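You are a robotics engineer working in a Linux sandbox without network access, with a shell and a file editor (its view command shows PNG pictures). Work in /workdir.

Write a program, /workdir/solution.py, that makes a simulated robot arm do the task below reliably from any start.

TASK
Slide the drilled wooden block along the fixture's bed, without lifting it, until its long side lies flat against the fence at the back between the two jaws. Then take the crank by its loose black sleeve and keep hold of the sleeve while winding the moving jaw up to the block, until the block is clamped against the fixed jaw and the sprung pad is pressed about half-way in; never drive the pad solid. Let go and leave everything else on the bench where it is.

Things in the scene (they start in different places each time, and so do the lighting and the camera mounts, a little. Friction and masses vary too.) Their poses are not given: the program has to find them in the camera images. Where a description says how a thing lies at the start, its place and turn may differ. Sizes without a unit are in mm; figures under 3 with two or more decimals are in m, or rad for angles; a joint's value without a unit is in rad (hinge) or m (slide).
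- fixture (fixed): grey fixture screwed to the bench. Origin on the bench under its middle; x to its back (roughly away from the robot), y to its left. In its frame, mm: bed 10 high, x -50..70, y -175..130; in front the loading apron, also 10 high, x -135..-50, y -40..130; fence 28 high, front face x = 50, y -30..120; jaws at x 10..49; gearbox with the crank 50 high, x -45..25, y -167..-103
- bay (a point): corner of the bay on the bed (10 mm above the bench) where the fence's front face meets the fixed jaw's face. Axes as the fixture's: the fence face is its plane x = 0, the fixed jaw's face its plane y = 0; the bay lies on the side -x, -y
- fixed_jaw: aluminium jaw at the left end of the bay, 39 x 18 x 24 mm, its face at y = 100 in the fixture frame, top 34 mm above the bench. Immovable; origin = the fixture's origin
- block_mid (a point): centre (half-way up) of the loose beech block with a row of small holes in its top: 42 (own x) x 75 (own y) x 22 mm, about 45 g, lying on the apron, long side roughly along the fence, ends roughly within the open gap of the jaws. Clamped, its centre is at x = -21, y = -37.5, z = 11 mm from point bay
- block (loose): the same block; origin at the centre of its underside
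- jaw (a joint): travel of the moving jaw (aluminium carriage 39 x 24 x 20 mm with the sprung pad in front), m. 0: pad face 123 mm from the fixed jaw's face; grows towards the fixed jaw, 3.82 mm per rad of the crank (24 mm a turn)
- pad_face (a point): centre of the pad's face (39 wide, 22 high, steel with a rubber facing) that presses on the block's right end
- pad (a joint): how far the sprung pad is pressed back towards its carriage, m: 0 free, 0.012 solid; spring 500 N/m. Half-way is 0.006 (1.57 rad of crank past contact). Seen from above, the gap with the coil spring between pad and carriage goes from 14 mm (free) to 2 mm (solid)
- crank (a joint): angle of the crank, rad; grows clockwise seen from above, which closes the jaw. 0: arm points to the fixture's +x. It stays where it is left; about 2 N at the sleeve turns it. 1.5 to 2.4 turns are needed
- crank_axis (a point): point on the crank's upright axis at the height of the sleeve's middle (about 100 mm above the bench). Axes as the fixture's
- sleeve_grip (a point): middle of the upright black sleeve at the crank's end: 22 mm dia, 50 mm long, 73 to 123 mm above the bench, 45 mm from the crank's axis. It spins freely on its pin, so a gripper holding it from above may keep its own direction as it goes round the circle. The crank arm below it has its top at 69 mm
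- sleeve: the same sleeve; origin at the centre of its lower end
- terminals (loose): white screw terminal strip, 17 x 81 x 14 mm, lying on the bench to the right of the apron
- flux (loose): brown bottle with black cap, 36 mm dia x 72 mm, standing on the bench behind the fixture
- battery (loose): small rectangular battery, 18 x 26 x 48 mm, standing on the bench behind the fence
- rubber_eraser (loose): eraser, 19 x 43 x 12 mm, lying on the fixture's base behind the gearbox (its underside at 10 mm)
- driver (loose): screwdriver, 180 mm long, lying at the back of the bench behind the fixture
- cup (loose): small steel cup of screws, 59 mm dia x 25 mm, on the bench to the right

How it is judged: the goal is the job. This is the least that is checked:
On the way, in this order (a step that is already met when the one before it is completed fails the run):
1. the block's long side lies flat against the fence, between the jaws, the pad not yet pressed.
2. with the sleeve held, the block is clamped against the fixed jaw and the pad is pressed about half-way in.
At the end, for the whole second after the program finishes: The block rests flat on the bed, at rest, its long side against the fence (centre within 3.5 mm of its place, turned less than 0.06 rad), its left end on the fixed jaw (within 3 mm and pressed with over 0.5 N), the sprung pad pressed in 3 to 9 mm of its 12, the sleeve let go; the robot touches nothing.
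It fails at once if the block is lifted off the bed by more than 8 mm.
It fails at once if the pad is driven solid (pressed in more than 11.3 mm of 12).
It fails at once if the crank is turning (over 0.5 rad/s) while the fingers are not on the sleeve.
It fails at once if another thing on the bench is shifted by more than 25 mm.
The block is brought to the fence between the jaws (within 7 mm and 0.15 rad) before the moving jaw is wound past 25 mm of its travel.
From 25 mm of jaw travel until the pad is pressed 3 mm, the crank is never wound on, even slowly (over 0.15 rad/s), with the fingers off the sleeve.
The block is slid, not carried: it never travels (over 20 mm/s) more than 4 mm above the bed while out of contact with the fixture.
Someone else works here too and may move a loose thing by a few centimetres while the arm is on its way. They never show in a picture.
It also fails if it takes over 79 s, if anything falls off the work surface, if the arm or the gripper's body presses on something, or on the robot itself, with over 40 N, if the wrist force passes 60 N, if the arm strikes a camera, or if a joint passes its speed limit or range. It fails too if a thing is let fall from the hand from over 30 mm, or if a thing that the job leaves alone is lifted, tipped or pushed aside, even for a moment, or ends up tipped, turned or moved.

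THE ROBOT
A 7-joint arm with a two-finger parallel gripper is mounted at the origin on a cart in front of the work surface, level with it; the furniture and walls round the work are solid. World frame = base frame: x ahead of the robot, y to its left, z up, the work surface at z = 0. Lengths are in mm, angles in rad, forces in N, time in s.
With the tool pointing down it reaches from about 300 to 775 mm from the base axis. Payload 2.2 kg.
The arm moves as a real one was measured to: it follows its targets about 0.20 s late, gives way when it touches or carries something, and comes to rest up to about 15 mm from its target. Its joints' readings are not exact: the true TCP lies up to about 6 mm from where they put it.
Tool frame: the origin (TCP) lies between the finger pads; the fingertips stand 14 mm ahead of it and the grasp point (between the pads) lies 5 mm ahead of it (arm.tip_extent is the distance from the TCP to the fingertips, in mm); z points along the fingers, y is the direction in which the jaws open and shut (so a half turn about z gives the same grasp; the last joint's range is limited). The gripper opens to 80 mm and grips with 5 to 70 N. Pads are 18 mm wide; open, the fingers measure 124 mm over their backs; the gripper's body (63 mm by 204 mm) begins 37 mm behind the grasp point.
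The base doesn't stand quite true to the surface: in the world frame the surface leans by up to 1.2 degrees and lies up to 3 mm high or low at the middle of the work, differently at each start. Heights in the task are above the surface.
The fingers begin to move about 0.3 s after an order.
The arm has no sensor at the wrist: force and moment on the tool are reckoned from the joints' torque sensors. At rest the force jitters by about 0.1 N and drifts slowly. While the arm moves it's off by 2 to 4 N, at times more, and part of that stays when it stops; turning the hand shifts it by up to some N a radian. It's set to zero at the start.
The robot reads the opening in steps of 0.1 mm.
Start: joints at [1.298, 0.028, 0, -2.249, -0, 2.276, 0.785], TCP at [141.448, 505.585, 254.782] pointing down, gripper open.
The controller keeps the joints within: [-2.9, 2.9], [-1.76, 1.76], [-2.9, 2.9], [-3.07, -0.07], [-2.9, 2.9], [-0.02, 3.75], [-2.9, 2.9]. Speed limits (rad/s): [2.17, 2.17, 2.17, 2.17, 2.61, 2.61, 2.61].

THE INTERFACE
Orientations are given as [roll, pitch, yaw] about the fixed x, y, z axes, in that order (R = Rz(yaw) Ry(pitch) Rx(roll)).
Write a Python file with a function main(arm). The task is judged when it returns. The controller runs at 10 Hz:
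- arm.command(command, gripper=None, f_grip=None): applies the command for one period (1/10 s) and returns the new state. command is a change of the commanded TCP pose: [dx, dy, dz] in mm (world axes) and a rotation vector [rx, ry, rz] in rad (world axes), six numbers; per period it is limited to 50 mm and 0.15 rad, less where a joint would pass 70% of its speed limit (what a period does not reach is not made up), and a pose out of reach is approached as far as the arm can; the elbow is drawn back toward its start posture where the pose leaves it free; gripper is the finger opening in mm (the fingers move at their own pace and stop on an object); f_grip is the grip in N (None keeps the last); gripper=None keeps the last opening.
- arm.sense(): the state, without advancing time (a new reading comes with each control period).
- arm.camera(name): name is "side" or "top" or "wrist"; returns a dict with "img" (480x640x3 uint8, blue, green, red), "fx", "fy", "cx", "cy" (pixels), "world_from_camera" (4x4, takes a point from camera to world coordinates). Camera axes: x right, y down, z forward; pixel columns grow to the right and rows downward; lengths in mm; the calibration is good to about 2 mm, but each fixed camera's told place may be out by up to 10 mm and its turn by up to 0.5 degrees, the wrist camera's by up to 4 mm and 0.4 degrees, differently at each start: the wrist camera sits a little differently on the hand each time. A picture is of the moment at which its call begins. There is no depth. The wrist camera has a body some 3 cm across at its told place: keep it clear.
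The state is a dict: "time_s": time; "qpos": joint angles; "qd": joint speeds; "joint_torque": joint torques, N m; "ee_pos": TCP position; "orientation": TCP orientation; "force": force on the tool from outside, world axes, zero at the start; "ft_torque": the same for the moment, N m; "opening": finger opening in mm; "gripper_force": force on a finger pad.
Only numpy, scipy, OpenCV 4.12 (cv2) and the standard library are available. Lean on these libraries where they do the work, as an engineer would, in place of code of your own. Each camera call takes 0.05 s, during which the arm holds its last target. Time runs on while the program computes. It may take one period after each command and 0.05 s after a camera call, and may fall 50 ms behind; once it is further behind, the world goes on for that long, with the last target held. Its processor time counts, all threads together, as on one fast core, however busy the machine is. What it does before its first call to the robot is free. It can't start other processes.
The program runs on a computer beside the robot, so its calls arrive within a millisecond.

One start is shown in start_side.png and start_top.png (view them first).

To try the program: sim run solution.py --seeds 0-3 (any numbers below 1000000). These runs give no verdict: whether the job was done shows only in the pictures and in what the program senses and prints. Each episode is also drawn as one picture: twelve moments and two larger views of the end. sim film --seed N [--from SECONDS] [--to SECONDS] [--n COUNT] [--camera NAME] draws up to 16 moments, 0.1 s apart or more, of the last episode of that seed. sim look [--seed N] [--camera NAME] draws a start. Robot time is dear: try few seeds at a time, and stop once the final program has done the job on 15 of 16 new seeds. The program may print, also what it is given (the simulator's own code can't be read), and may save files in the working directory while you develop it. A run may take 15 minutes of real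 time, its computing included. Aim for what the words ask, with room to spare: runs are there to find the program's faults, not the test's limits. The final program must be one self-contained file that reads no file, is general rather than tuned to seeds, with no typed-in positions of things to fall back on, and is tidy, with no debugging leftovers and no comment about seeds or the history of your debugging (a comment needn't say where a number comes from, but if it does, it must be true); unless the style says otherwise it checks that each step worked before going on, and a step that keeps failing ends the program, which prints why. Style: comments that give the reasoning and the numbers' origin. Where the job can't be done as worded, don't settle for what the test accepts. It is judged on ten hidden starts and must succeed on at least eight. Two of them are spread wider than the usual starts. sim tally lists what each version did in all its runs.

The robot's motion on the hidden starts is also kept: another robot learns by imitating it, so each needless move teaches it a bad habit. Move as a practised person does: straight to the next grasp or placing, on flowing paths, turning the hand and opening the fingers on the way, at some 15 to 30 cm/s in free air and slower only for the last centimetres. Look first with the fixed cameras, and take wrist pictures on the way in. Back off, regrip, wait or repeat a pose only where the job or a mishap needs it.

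View /workdir/start_side.png

View /workdir/start_top.png

```bash
cd /workdir; ls -la; sim --help; sim run --help; sim look --help; sim film --help; nproc; python3 -V
```

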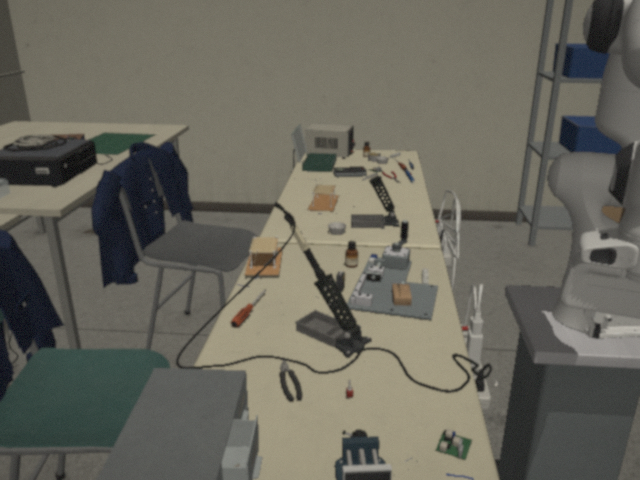

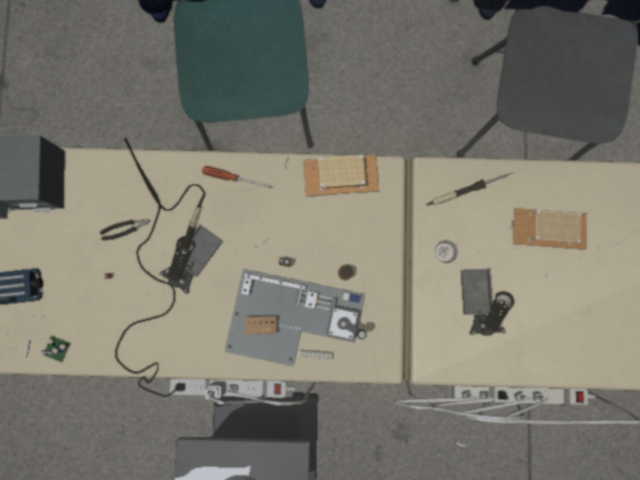

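```text
total 788
drwxr-xr-x  3 agent agent   4096 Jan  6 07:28 .
drwxr-xr-x 23 root  root    4096 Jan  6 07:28 ..
drwxr-xr-x  2 agent agent   4096 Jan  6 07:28 pics
-rw-r--r--  1 agent agent 441639 Jan  1  1970 start_side.png
-rw-r--r--  1 agent agent 348371 Jan  1  1970 start_top.png
usage: sim [-h] {run,look,film,tally} ...

positional arguments:
  {run,look,film,tally}

options:
  -h, --help            show this help message and exit
usage: sim run [-h] [--seeds SEEDS] [--film] program

positional arguments:
  program

options:
  -h, --help     show this help message and exit
  --seeds SEEDS
  --film
usage: sim look [-h] [--seed SEED] [--camera CAMERA]

options:
  -h, --help       show this help message and exit
  --seed SEED
  --camera CAMERA
usage: sim film [-h] [--seed SEED] [--from START] [--to STOP] [--n N]
                [--camera CAMERA]

options:
  -h, --help       show this help message and exit
  --seed SEED
  --from START
  --to STOP
  --n N
  --camera CAMERA
4
Python 3.13.15
```

```bash
cd /workdir; mkdir -p d; cat > probe0.py <<'E'
import numpy as np, cv2, pickle, os, time
def main(arm):
    np.set_printoptions(precision=3, suppress=True)
    s=arm.sense(); print(s, arm.tip_extent, [a for a in dir(arm) if a[0]!='_'])
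    out={}
    for n in ['top','side','wrist']:
        c=arm.camera(n); out[n]=c
        print(n,{k:v for k,v in c.items() if k!='img'})
    out['s']=s
    pickle.dump(out,open('d/p0_%d.pkl'%(time.time()*1000),'wb'))
E
sim run probe0.py --seeds 0-5 | head -120; ls d pics
```

```text
seed 0: ran (1.45 s)
  peaks (forces smoothed over 0.04 s; joint_speed as a share of its limit): {'wrist_N': 0.04, 'joint_speed': 0.0}
  printed:
    {'time_s': 0.0, 'qpos': array([ 1.298,  0.027,  0.   , -2.248, -0.   ,  2.276,  0.785]), 'qd': array([-0.001, -0.001, -0.001, -0.   ,  0.   ,  0.002,  0.   ]), 'joint_torque': array([ -0.098, -29.373,  -0.051,  20.678,   0.474,   2.253,  -0.044]), 'ee_pos': array([141.536, 505.771, 255.185]), 'orientation': array([-3.142, -0.001,  1.298]), 'force': array([0., 0., 0.]), 'ft_torque': array([-0.004, -0.003, -0.007]), 'gripper_force': 0.0, 'opening': 80.52000000000001} 13.6 ['Unreachable', 'camera', 'command', 'sense', 'tip_extent']
    top {'fx': 572.5849730555321, 'fy': 572.5849730555321, 'cx': 320.2703851593558, 'cy': 243.43222987601962, 'world_from_camera': array([[  -0.   ,   -0.995,    0.098,  487.62 ],
           [  -1.   ,    0.001,    0.01 , -157.585],
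           [  -0.01 ,   -0.098,   -0.995, 1399.126],
           [   0.   ,    0.   ,    0.   ,    1.   ]])}
    side {'fx': 579.5116282273323, 'fy': 579.5116282273323, 'cx': 327.3498869653424, 'cy': 243.7256667089954, 'world_from_camera': array([[  -0.997,   -0.02 ,    0.074,  483.282],
           [  -0.075,    0.384,   -0.92 , 1232.805],
           [  -0.01 ,   -0.923,   -0.385,  671.189],
           [   0.   ,    0.   ,    0.   ,    1.   ]])}
    wrist {'fx': 359.5169612379948, 'fy': 359.5169612379948, 'cx': 318.9390205011021, 'cy': 238.82676952774366, 'world_from_camera': array([[  0.963,  -0.255,  -0.084, 140.741],
           [ -0.269,  -0.915,  -0.301, 575.271],
           [ -0.   ,   0.313,  -0.95 , 333.647],
           [  0.   ,   0.   ,   0.   ,   1.   ]])}
seed 1: ran (1.45 s)
  peaks (forces smoothed over 0.04 s; joint_speed as a share of its limit): {'wrist_N': 0.03, 'joint_speed': 0.0}
  printed:
    {'time_s': 0.0, 'qpos': array([ 1.298,  0.027,  0.   , -2.248,  0.   ,  2.276,  0.785]), 'qd': array([-0.001, -0.   ,  0.002,  0.001,  0.001,  0.002,  0.001]), 'joint_torque': array([ -0.487, -29.003,  -0.426,  20.856,   0.494,   2.285,  -0.043]), 'ee_pos': array([141.502, 505.782, 255.176]), 'orientation': array([-3.142, -0.001,  1.298]), 'force': array([0., 0., 0.]), 'ft_torque': array([ 0.007, -0.015,  0.004]), 'gripper_force': 0.0, 'opening': 80.52000000000001} 13.6 ['Unreachable', 'camera', 'command', 'sense', 'tip_extent']
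    top {'fx': 572.5849730555321, 'fy': 572.5849730555321, 'cx': 320.2703851593558, 'cy': 243.43222987601962, 'world_from_camera': array([[  -0.019,   -0.998,    0.057,  504.974],
           [  -1.   ,    0.019,   -0.005, -149.669],
           [   0.004,   -0.057,   -0.998, 1390.322],
           [   0.   ,    0.   ,    0.   ,    1.   ]])}
    side {'fx': 579.5116282273323, 'fy': 579.5116282273323, 'cx': 327.3498869653424, 'cy': 243.7256667089954, 'world_from_camera': array([[  -0.998,   -0.033,    0.051,  511.957],
           [  -0.06 ,    0.386,   -0.92 , 1245.508],
           [   0.011,   -0.922,   -0.388,  676.541],
           [   0.   ,    0.   ,    0.   ,    1.   ]])}
    wrist {'fx': 359.5169612379948, 'fy': 359.5169612379948, 'cx': 318.9390205011021, 'cy': 238.82676952774366, 'world_from_camera': array([[  0.963,  -0.255,  -0.084, 140.7  ],
           [ -0.269,  -0.915,  -0.302, 575.283],
           [ -0.   ,   0.313,  -0.95 , 333.645],
           [  0.   ,   0.   ,   0.   ,   1.   ]])}
seed 2: ran (1.45 s)
  peaks (forces smoothed over 0.04 s; joint_speed as a share of its limit): {'wrist_N': 0.03, 'joint_speed': 0.0}
  printed:
    {'time_s': 0.0, 'qpos': array([ 1.298,  0.027,  0.   , -2.248, -0.   ,  2.276,  0.785]), 'qd': array([ 0.001,  0.   ,  0.001, -0.001,  0.   , -0.   ,  0.   ]), 'joint_torque': array([ -0.002, -29.453,   0.032,  20.639,   0.474,   2.247,  -0.055]), 'ee_pos': array([141.544, 505.774, 255.183]), 'orientation': array([ 3.142, -0.001,  1.298]), 'force': array([0., 0., 0.]), 'ft_torque': array([ 0.002,  0.009, -0.005]), 'gripper_force': 0.0, 'opening': 80.52000000000001} 13.6 ['Unreachable', 'camera', 'command', 'sense', 'tip_extent']
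    top {'fx': 572.5849730555321, 'fy': 572.5849730555321, 'cx': 320.2703851593558, 'cy': 243.43222987601962, 'world_from_camera': array([[  -0.03 ,   -0.995,    0.1  ,  466.742],
           [  -0.999,    0.032,    0.018, -180.352],
           [  -0.021,   -0.1  ,   -0.995, 1420.765],
           [   0.   ,    0.   ,    0.   ,    1.   ]])}
    side {'fx': 579.5116282273323, 'fy': 579.5116282273323, 'cx': 327.3498869653424, 'cy': 243.7256667089954, 'world_from_camera': array([[  -0.997,   -0.002,    0.079,  504.537],
           [  -0.073,    0.4  ,   -0.914, 1232.721],
           [  -0.03 ,   -0.916,   -0.399,  690.848],
           [   0.   ,    0.   ,    0.   ,    1.   ]])}
    wrist {'fx': 359.5169612379948, 'fy': 359.5169612379948, 'cx': 318.9390205011021, 'cy': 238.82676952774366, 'world_from_camera': array([[  0.963,  -0.255,  -0.084, 140.755],
           [ -0.269,  -0.915,  -0.301, 575.266],
           [ -0.   ,   0.313,  -0.95 , 333.651],
           [  0.   ,   0.   ,   0.   ,   1.   ]])}
seed 3: ran (1.45 s)
  peaks (forces smoothed over 0.04 s; joint_speed as a share of its limit): {'wrist_N': 0.04, 'joint_speed': 0.0}
  printed:
    {'time_s': 0.0, 'qpos': array([ 1.298,  0.027, -0.   , -2.248,  0.   ,  2.276,  0.785]), 'qd': array([ 0.   ,  0.001, -0.   , -0.001, -0.   , -0.001,  0.   ]), 'joint_torque': array([  0.555, -29.37 ,   0.575,  20.664,   0.469,   2.258,  -0.045]), 'ee_pos': array([141.638, 505.744, 255.182]), 'orientation': array([-3.142, -0.001,  1.298]), 'force': array([0., 0., 0.]), 'ft_torque': array([-0.004, -0.006, -0.009]), 'gripper_force': 0.0, 'opening': 80.52000000000001} 13.6 ['Unreachable', 'camera', 'command', 'sense', 'tip_extent']
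    top {'fx': 572.5849730555321, 'fy': 572.5849730555321, 'cx': 320.2703851593558, 'cy': 243.43222987601962, 'world_from_camera': array([[  -0.012,   -0.995,    0.101,  458.462],
           [  -1.   ,    0.013,    0.006, -168.945],
           [  -0.007,   -0.101,   -0.995, 1411.046],
           [   0.   ,    0.   ,    0.   ,    1.   ]])}
    side {'fx': 579.5116282273323, 'fy': 579.5116282273323, 'cx': 327.3498869653424, 'cy': 243.7256667089954, 'world_from_camera': array([[  -0.995,   -0.042,    0.089,  469.259],
           [  -0.099,    0.387,   -0.917, 1237.644],
           [   0.004,   -0.921,   -0.389,  672.958],
           [   0.   ,    0.   ,    0.   ,    1.   ]])}
    wrist {'fx': 359.5169612379948, 'fy': 359.5169612379948, 'cx': 318.9390205011021, 'cy': 238.82676952774366, 'world_from_camera': array([[  0.963,  -0.255,  -0.084, 140.855],
           [ -0.269,  -0.915,  -0.301, 575.242],
           [ -0.   ,   0.313,  -0.95 , 333.647],
           [  0.   ,   0.   ,   0.   ,   1.   ]])}
seed 4: ran (1.45 s)
  peaks (forces smoothed over 0.04 s; joint_speed as a share of its limit): {'wrist_N': 0.02, 'joint_speed': 0.0}
  printed:
    {'time_s': 0.0, 'qpos': array([ 1.298,  0.027,  0.   , -2.248,  0.   ,  2.276,  0.785]), 'qd': array([-0.   , -0.001, -0.001,  0.   ,  0.   ,  0.   ,  0.   ]), 'joint_torque': array([ -0.328, -29.   ,  -0.287,  20.858,   0.481,   2.297,  -0.057]), 'ee_pos': array([141.509, 505.784, 255.181]), 'orientation': array([-3.142, -0.001,  1.298]), 'force': array([0., 0., 0.]), 'ft_torque': array([ 0.017, -0.012,  0.018]), 'gripper_force': 0.0, 'opening': 80.52000000000001} 13.6 ['Unreachable', 'camera', 'command', 'sense', 'tip_extent']
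    top {'fx': 572.5849730555321, 'fy': 572.5849730555321, 'cx': 320.2703851593558, 'cy': 243.43222987601962, 'world_from_camera': array([[  -0.035,   -0.995,    0.088,  501.248],
           [  -0.999,    0.034,   -0.012, -148.678],
           [   0.009,   -0.089,   -0.996, 1387.736],
           [   0.   ,    0.   ,    0.   ,    1.   ]])}
    side {'fx': 579.5116282273323, 'fy': 579.5116282273323, 'cx': 327.3498869653424, 'cy': 243.7256667089954, 'world_from_camera': array([[  -0.994,   -0.074,    0.078,  497.546],
           [  -0.1  ,    0.372,   -0.923, 1247.051],
           [   0.04 ,   -0.925,   -0.377,  676.599],
           [   0.   ,    0.   ,    0.   ,    1.   ]])}
    wrist {'fx': 359.5169612379948, 'fy': 359.5169612379948, 'cx': 318.9390205011021, 'cy': 238.82676952774366, 'world_from_camera': array([[  0.963,  -0.255,  -0.084, 140.709],
           [ -0.269,  -0.915,  -0.302, 575.281],
           [ -0.   ,   0.313,  -0.95 , 333.644],
           [  0.   ,   0.   ,   0.   ,   1.   ]])}
seed 5: ran (1.45 s)
  peaks (forces smoothed over 0.04 s; joint_speed as a share of its limit): {'wrist_N': 0.03, 'joint_speed': 0.0}
  printed:
    {'time_s': 0.0, 'qpos': array([ 1.298,  0.027,  0.   , -2.248,  0.   ,  2.276,  0.785]), 'qd': array([-0.001, -0.001,  0.   ,  0.   ,  0.001, -0.001, -0.001]), 'joint_torque': array([ -0.133, -29.51 ,  -0.093,  20.601,   0.468,   2.241,  -0.039]), 'ee_pos': array([141.528, 505.768, 255.181]), 'orientation': array([-3.142, -0.001,  1.298]), 'force': array([0., 0., 0.]), 'ft_torque': array([-0.001,  0.004,  0.006]), 'gripper_force': 0.0, 'opening': 80.52000000000001} 13.6 ['Unreachable', 'camera', 'command', 'sense', 'tip_extent']
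    top {'fx': 572.5849730555321, 'fy': 572.5849730555321, 'cx': 320.2703851593558, 'cy': 243.43222987601962, 'world_from_camera': array([[  -0.023,   -0.994,    0.106,  461.177],
           [  -1.   ,    0.024,    0.013, -178.41 ],
           [  -0.015,   -0.106,   -0.994, 1413.759],
           [   0.   ,    0.   ,    0.   ,    1.   ]])}
    side {'fx': 579.5116282273323, 'fy': 579.5116282273323, 'cx': 327.3498869653424, 'cy': 243.7256667089954, 'world_from_camera': array([[  -0.998,   -0.003,    0.059,  509.755],
           [  -0.056,    0.407,   -0.912, 1222.562],
           [  -0.021,   -0.914,   -0.406,  687.734],
           [   0.   ,    0.   ,    0.   ,    1.   ]])}
    wrist {'fx': 359.5169612379948, 'fy': 359.5169612379948, 'cx': 318.9390205011021, 'cy': 238.82676952774366, 'world_from_camera': array([[  0.963,  -0.255,  -0.084, 140.735],
           [ -0.269,  -0.915,  -0.301, 575.271],
           [ -0.   ,   0.313,  -0.95 , 333.651],
           [  0.   ,   0.   ,   0.   ,   1.   ]])}
6 run
d:
p0_1799220723628.pkl
p0_1799220723635.pkl
p0_1799220723648.pkl
p0_1799220723822.pkl
p0_1799220734552.pkl
p0_1799220734955.pkl

pics:
```

```bash
cd /workdir; cat > v0.py <<'E'
import numpy as np, cv2, pickle, glob
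T=[];S=[]
for f in sorted(glob.glob('d/p0_*')):
    d=pickle.load(open(f,'rb'))
    T.append(cv2.resize(d['top']['img'][230:400,190:410],None,fx=3,fy=3,interpolation=cv2.INTER_CUBIC))
    S.append(cv2.resize(d['side']['img'][190:360,280:500],None,fx=3,fy=3,interpolation=cv2.INTER_CUBIC))
cv2.imwrite('d/t.png',np.vstack([np.hstack(T[:3]),np.hstack(T[3:])]))
cv2.imwrite('d/s.png',np.vstack([np.hstack(S[:3]),np.hstack(S[3:])]))
cv2.imwrite('d/w.png',d['wrist']['img'])
E
python3 v0.py; ls -R pics
```

View /workdir/d/t.png

View /workdir/d/s.png

View /workdir/d/w.png

```text
pics:
```

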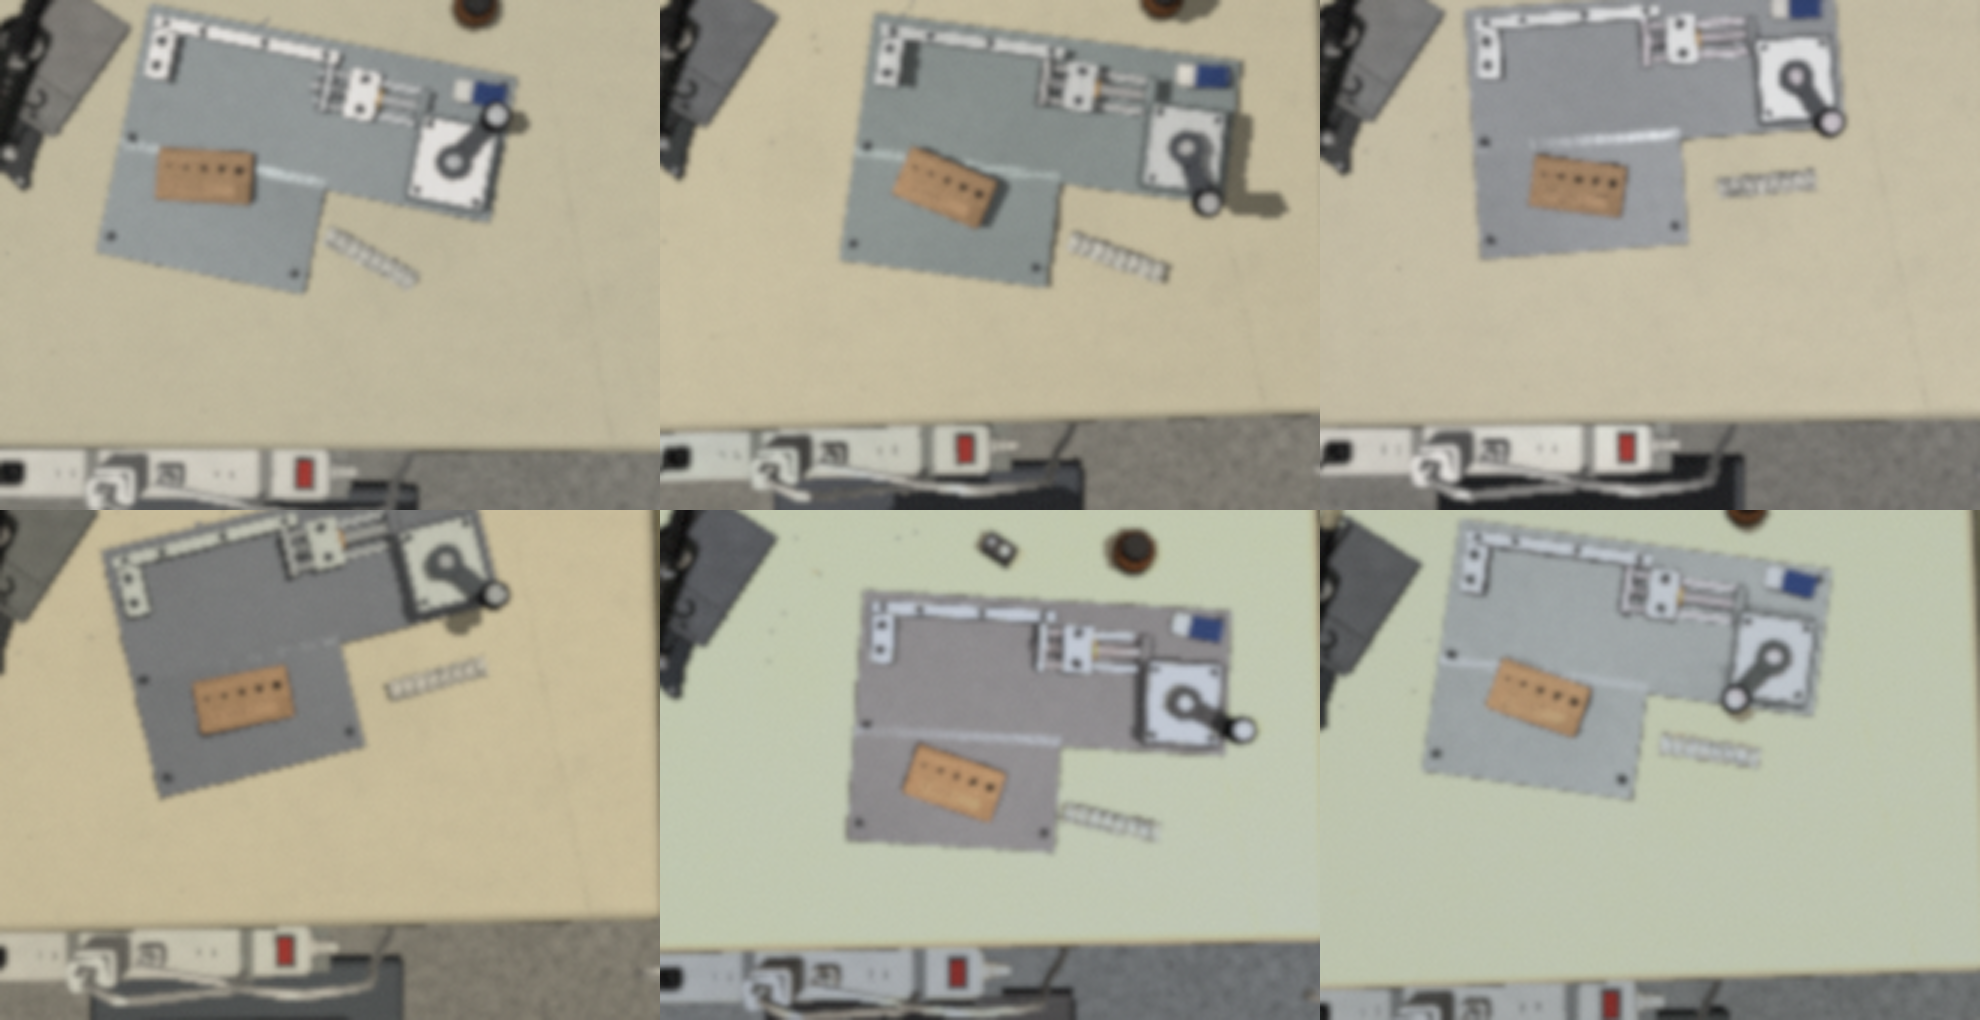

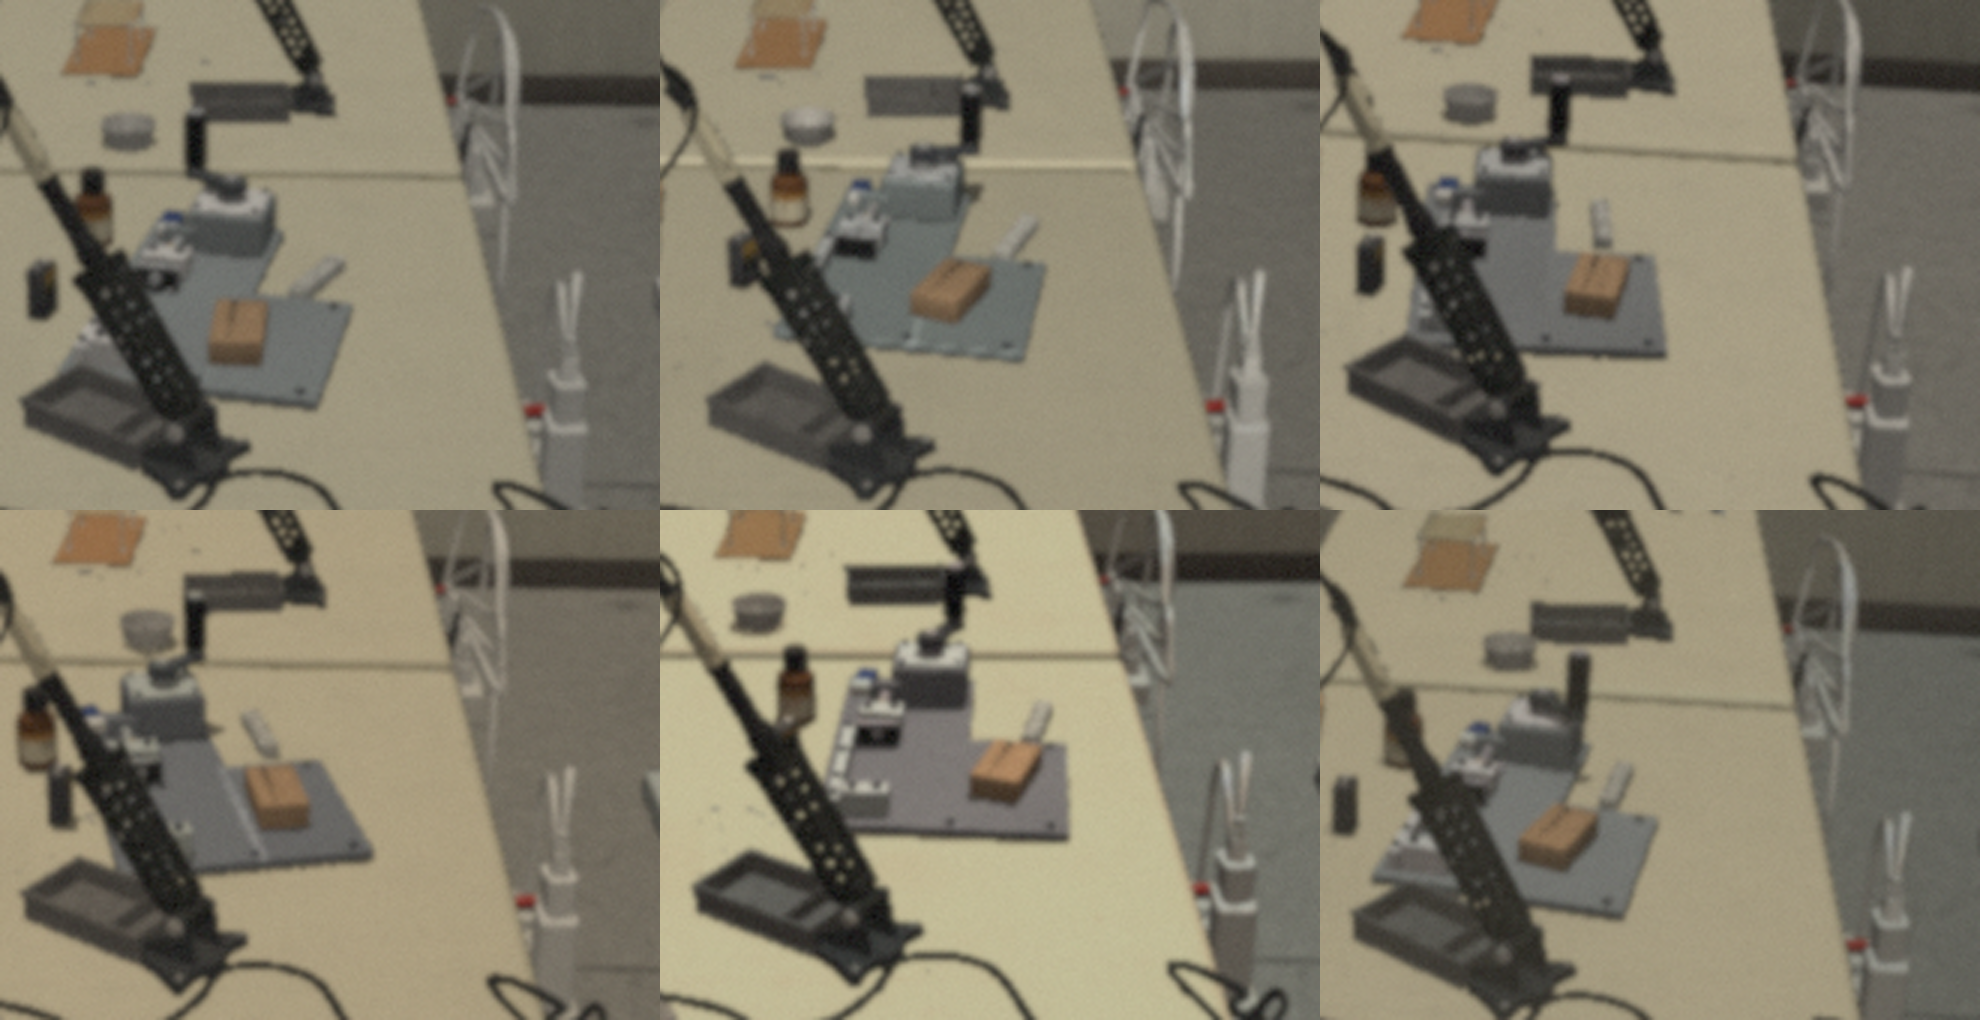

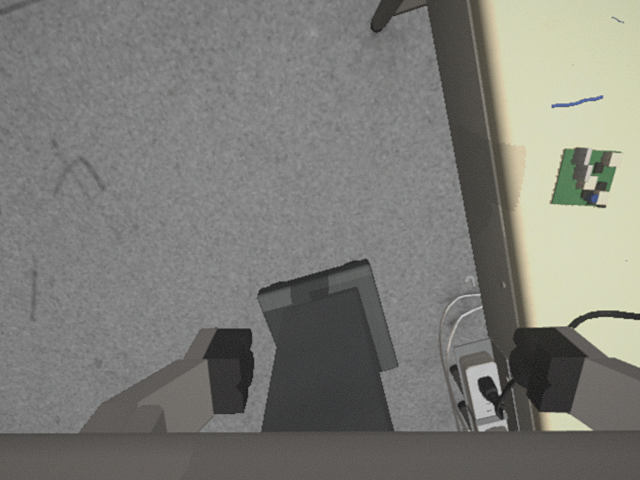

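```bash
cd /workdir; cat > lib0.py <<'E'
import numpy as np, cv2
from scipy.spatial.transform import Rotation as Rot
PLATE=np.array([(70,130),(70,-175),(-50,-175),(-50,-40),(-135,-40),(-135,130)],float)
def pose(x,y,z,yaw):
    T=np.eye(4);T[:3,:3]=Rot.from_euler('z',yaw).as_matrix();T[:3,3]=x,y,z;return T
def apply(T,p): return np.asarray(p,float)@T[:3,:3].T+T[:3,3]
def project(cam,p):
    q=apply(np.linalg.inv(cam['world_from_camera']),p)
    return q[...,:2]/q[...,2:]*[cam['fx'],cam['fy']]+[cam['cx'],cam['cy']]
def plan(cam,T,xs,ys,z,img=None):
    X,Y=np.meshgrid(xs,ys,indexing='ij')
    uv=project(cam,apply(T,np.dstack([X,Y,np.full(X.shape,z)]))).astype(np.float32)
    return cv2.remap(cam['img'] if img is None else img,uv,None,cv2.INTER_LINEAR)
def coarse(cam):
    st=4.;xs=np.arange(150,950,st);ys=np.arange(-600,500,st)
    v=plan(cam,np.eye(4),xs,ys,10,cv2.GaussianBlur(cam['img'],(0,0),.8)).astype(np.float32)
    blue=v[...,0]/(v.sum(2)+10)
    best=(-1,)
    for yaw in np.arange(-.8,.81,.04):
        m=np.zeros((111,111),np.uint8)
        p=apply(pose(0,0,0,yaw),np.c_[PLATE,np.zeros(6)])[:,1::-1]/st+55
        cv2.fillPoly(m,[np.round(p*16).astype(np.int32)],1,shift=4)
        k=np.ones((9,9),np.uint8); inner=m-cv2.erode(m,k); outer=cv2.dilate(m,k)-m
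        t=inner/inner.sum()-outer/outer.sum()
        r=cv2.matchTemplate(blue,t.astype(np.float32),cv2.TM_CCORR)
        _,s,_,(j,i)=cv2.minMaxLoc(r)
        best=max(best,(s,xs[i+55],ys[j+55],yaw))
    return best
E
cat > v1.py <<'E'
from lib0 import *
import pickle,glob,time
O=[]
for f in sorted(glob.glob('d/p0_*')):
    d=pickle.load(open(f,'rb'));t=time.time();b=coarse(d['top']);print(b,time.time()-t)
    T=pose(b[1],b[2],0,b[3])
    O.append(plan(d['top'],T,np.arange(200,-200,-1.),np.arange(320,-260,-1.),10))
cv2.imwrite('d/t.png',np.vstack([np.hstack(O[:3]),np.hstack(O[3:])]))
E
python3 v1.py
```

View /workdir/d/t.png

```text
(0.031972307711839676, np.float64(562.0), np.float64(-60.0), np.float64(-0.1999999999999995)) 0.10585713386535645
(0.03384578227996826, np.float64(550.0), np.float64(-124.0), np.float64(-0.15999999999999948)) 0.11895108222961426
(0.030422326177358627, np.float64(570.0), np.float64(-92.0), np.float64(0.0400000000000007)) 0.10239267349243164
(0.034884557127952576, np.float64(550.0), np.float64(-64.0), np.float64(0.24000000000000088)) 0.11034727096557617
(0.018731724470853806, np.float64(502.0), np.float64(-124.0), np.float64(-0.0799999999999994)) 0.08652305603027344
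(0.024441365152597427, np.float64(566.0), np.float64(-76.0), np.float64(-0.15999999999999948)) 0.0999748706817627
```

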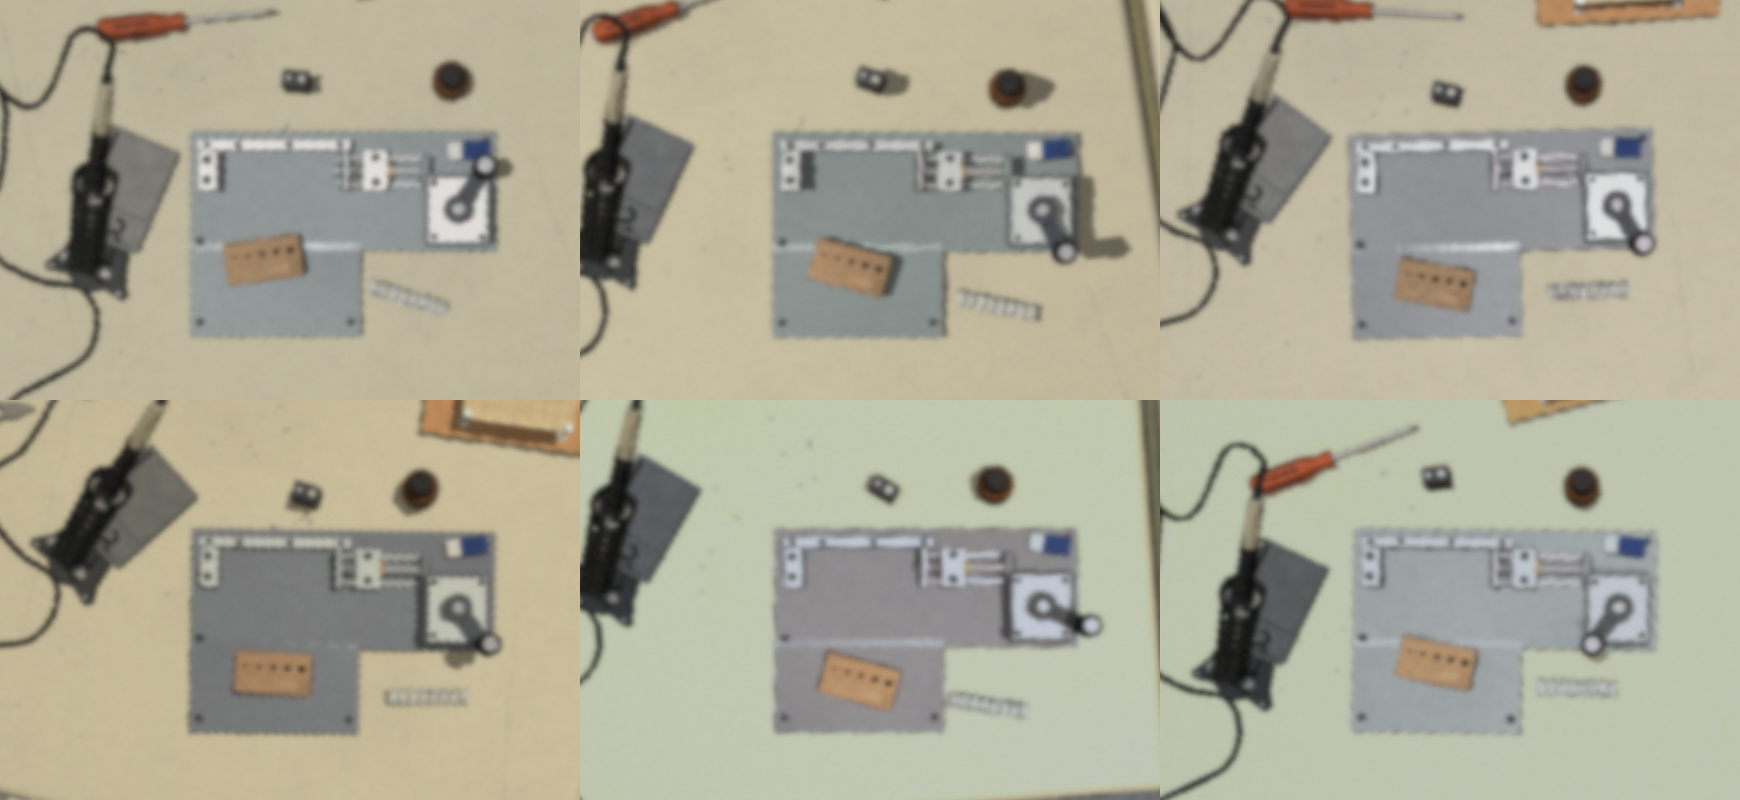

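```bash
cd /workdir; cat lib0.py > probe1.py; cat >> probe1.py <<'E'
import pickle,time
def main(arm):
    np.set_printoptions(precision=2, suppress=True)
    top=arm.camera('top'); b=coarse(top); F=pose(b[1],b[2],0,b[3])
    s=arm.sense(); cur=np.r_[s['ee_pos'],s['orientation'][2]]
    log=[];pics=[]
    def go(p,yaw,T,snap=()):
        nonlocal cur
        a=cur.copy();g=np.r_[apply(F,p),yaw+b[3]];n=int(T*10)
        for i in range(1,n+9):
            u=min(i/n,1);u=u*u*(3-2*u);t=a+(g-a)*u;d=t-cur;cur=t
            s=arm.command([*d[:3],0,0,d[3]],gripper=50);log.append((cur.copy(),s))
            if i in snap: pics.append((arm.camera('wrist'),s))
        pics.append((arm.camera('wrist'),s))
        print(p,'err',s['ee_pos']-cur[:3],s['orientation'],cur[3],s['force'])
    go([-130,50,220],0,3.5,(28,32))
    go([-130,50,130],0,1,(6,))
    go([-130,50,70],0,1)
    go([-30,50,80],0,1)
    go([-40,-20,170],0,1)
    go([-10,-135,180],0,1)
    pickle.dump(dict(top=top,F=F,log=log,pics=pics),open('d/p1_%d_%d.pkl'%(b[1],-b[2]),'wb'))
E
sim run probe1.py --seeds 0-3; ls d pics
```

```text
seed 0: ran (15.1 s)
  peaks (forces smoothed over 0.04 s; joint_speed as a share of its limit): {'wrist_N': 0.81, 'joint_speed': 0.22}
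  printed:
    [-130, 50, 220] err [-6.05 -2.97 -0.22] [ 3.12  0.01 -0.18] -0.1999999999999995 [ 1.75 -3.64 -1.26]
    [-130, 50, 130] err [-1.53 -1.38 -0.29] [ 3.12  0.01 -0.2 ] -0.1999999999999995 [ 2.95 -4.25 -0.78]
    [-130, 50, 70] err [-4.71 -1.07  0.9 ] [ 3.13  0.01 -0.2 ] -0.1999999999999995 [ 4.48 -3.75 -1.26]
    [-30, 50, 80] err [-3.34 -0.55  0.08] [ 3.13 -0.01 -0.21] -0.1999999999999995 [ 2.34 -5.34 -0.26]
    [-40, -20, 170] err [ 7.14 -0.1  -5.41] [-3.14 -0.   -0.21] -0.1999999999999995 [ 1.85 -4.36 -2.13]
    [-10, -135, 180] err [-2.8   1.6  -1.12] [ 3.13 -0.01 -0.21] -0.1999999999999995 [ 2.64 -4.84 -0.08]
seed 1: ran (15.1 s)
  peaks (forces smoothed over 0.04 s; joint_speed as a share of its limit): {'wrist_N': 0.82, 'joint_speed': 0.24}
  printed:
    [-130, 50, 220] err [-5.64 -0.7  -0.07] [3.13 0.01 0.24] 0.24000000000000088 [-2.83  2.37 -1.7 ]
    [-130, 50, 130] err [-1.38 -0.83  0.14] [3.13 0.02 0.24] 0.24000000000000088 [-3.46  0.16  0.93]
    [-130, 50, 70] err [-4.1   0.16  1.27] [3.14 0.01 0.24] 0.24000000000000088 [-2.69  0.25  1.07]
    [-30, 50, 80] err [-2.92 -2.75  0.35] [ 3.14 -0.01  0.25] 0.24000000000000088 [-2.73  0.82  0.72]
    [-40, -20, 170] err [ 2.45  1.69 -5.23] [-3.14 -0.01  0.22] 0.24000000000000088 [-1.87 -0.15 -0.9 ]
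    [-10, -135, 180] err [-2.33  2.15 -1.12] [ 3.13 -0.01  0.23] 0.24000000000000088 [-2.35  0.56  0.58]
seed 2: ran (15.1 s)
  peaks (forces smoothed over 0.04 s; joint_speed as a share of its limit): {'wrist_N': 0.81, 'joint_speed': 0.25}
  printed:
    [-130, 50, 220] err [-6.11 -0.71 -0.18] [ 3.12  0.01 -0.16] -0.15999999999999948 [-0.25 -1.61  2.02]
    [-130, 50, 130] err [-1.59 -0.79 -0.17] [ 3.13  0.02 -0.16] -0.15999999999999948 [-1.57 -1.2   1.7 ]
    [-130, 50, 70] err [-4.53  0.1   1.03] [ 3.13  0.01 -0.16] -0.15999999999999948 [-2.22 -0.56  0.14]
    [-30, 50, 80] err [-3.11  0.48  0.14] [ 3.14 -0.01 -0.17] -0.15999999999999948 [-2.05 -2.14  0.57]
    [-40, -20, 170] err [ 7.04 -0.16 -4.36] [-3.14 -0.01 -0.18] -0.15999999999999948 [-0.99 -1.7   0.61]
    [-10, -135, 180] err [-2.27  2.47 -1.13] [ 3.14 -0.01 -0.17] -0.15999999999999948 [-1.56 -1.41  0.05]
seed 3: ran (15.1 s)
  peaks (forces smoothed over 0.04 s; joint_speed as a share of its limit): {'wrist_N': 0.83, 'joint_speed': 0.24}
  printed:
    [-130, 50, 220] err [-6.14 -0.83 -0.04] [3.13 0.01 0.04] 0.0400000000000007 [-1.47 -1.38 -1.72]
    [-130, 50, 130] err [-1.55 -0.82 -0.14] [3.13 0.02 0.04] 0.0400000000000007 [ 1.8  -1.24 -1.29]
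    [-130, 50, 70] err [-4.55 -0.02  1.07] [3.13 0.01 0.04] 0.0400000000000007 [ 0.17 -2.33 -1.85]
    [-30, 50, 80] err [-3.26 -1.13  0.22] [ 3.14 -0.01  0.06] 0.0400000000000007 [-1.05 -1.36 -1.32]
    [-40, -20, 170] err [ 2.87  1.08 -5.02] [-3.14 -0.01  0.02] 0.0400000000000007 [-0.4  -1.96 -2.76]
    [-10, -135, 180] err [-2.58  2.2  -1.08] [ 3.13 -0.01  0.03] 0.0400000000000007 [-0.63 -1.1  -2.3 ]
seed 0 drawn, picture: /workdir/pics/film_10_0.png
seed 1 drawn, picture: /workdir/pics/film_10_1.png
seed 2 drawn, picture: /workdir/pics/film_10_2.png
seed 3 drawn, picture: /workdir/pics/film_10_3.png
4 run
d:
p0_1799220723628.pkl
p0_1799220723635.pkl
p0_1799220723648.pkl
p0_1799220723822.pkl
p0_1799220734552.pkl
p0_1799220734955.pkl
p1_550_124.pkl
p1_550_64.pkl
p1_562_60.pkl
p1_570_92.pkl
s.png
t.png
w.png

pics:
film_10_0.png
film_10_1.png
film_10_2.png
film_10_3.png
```

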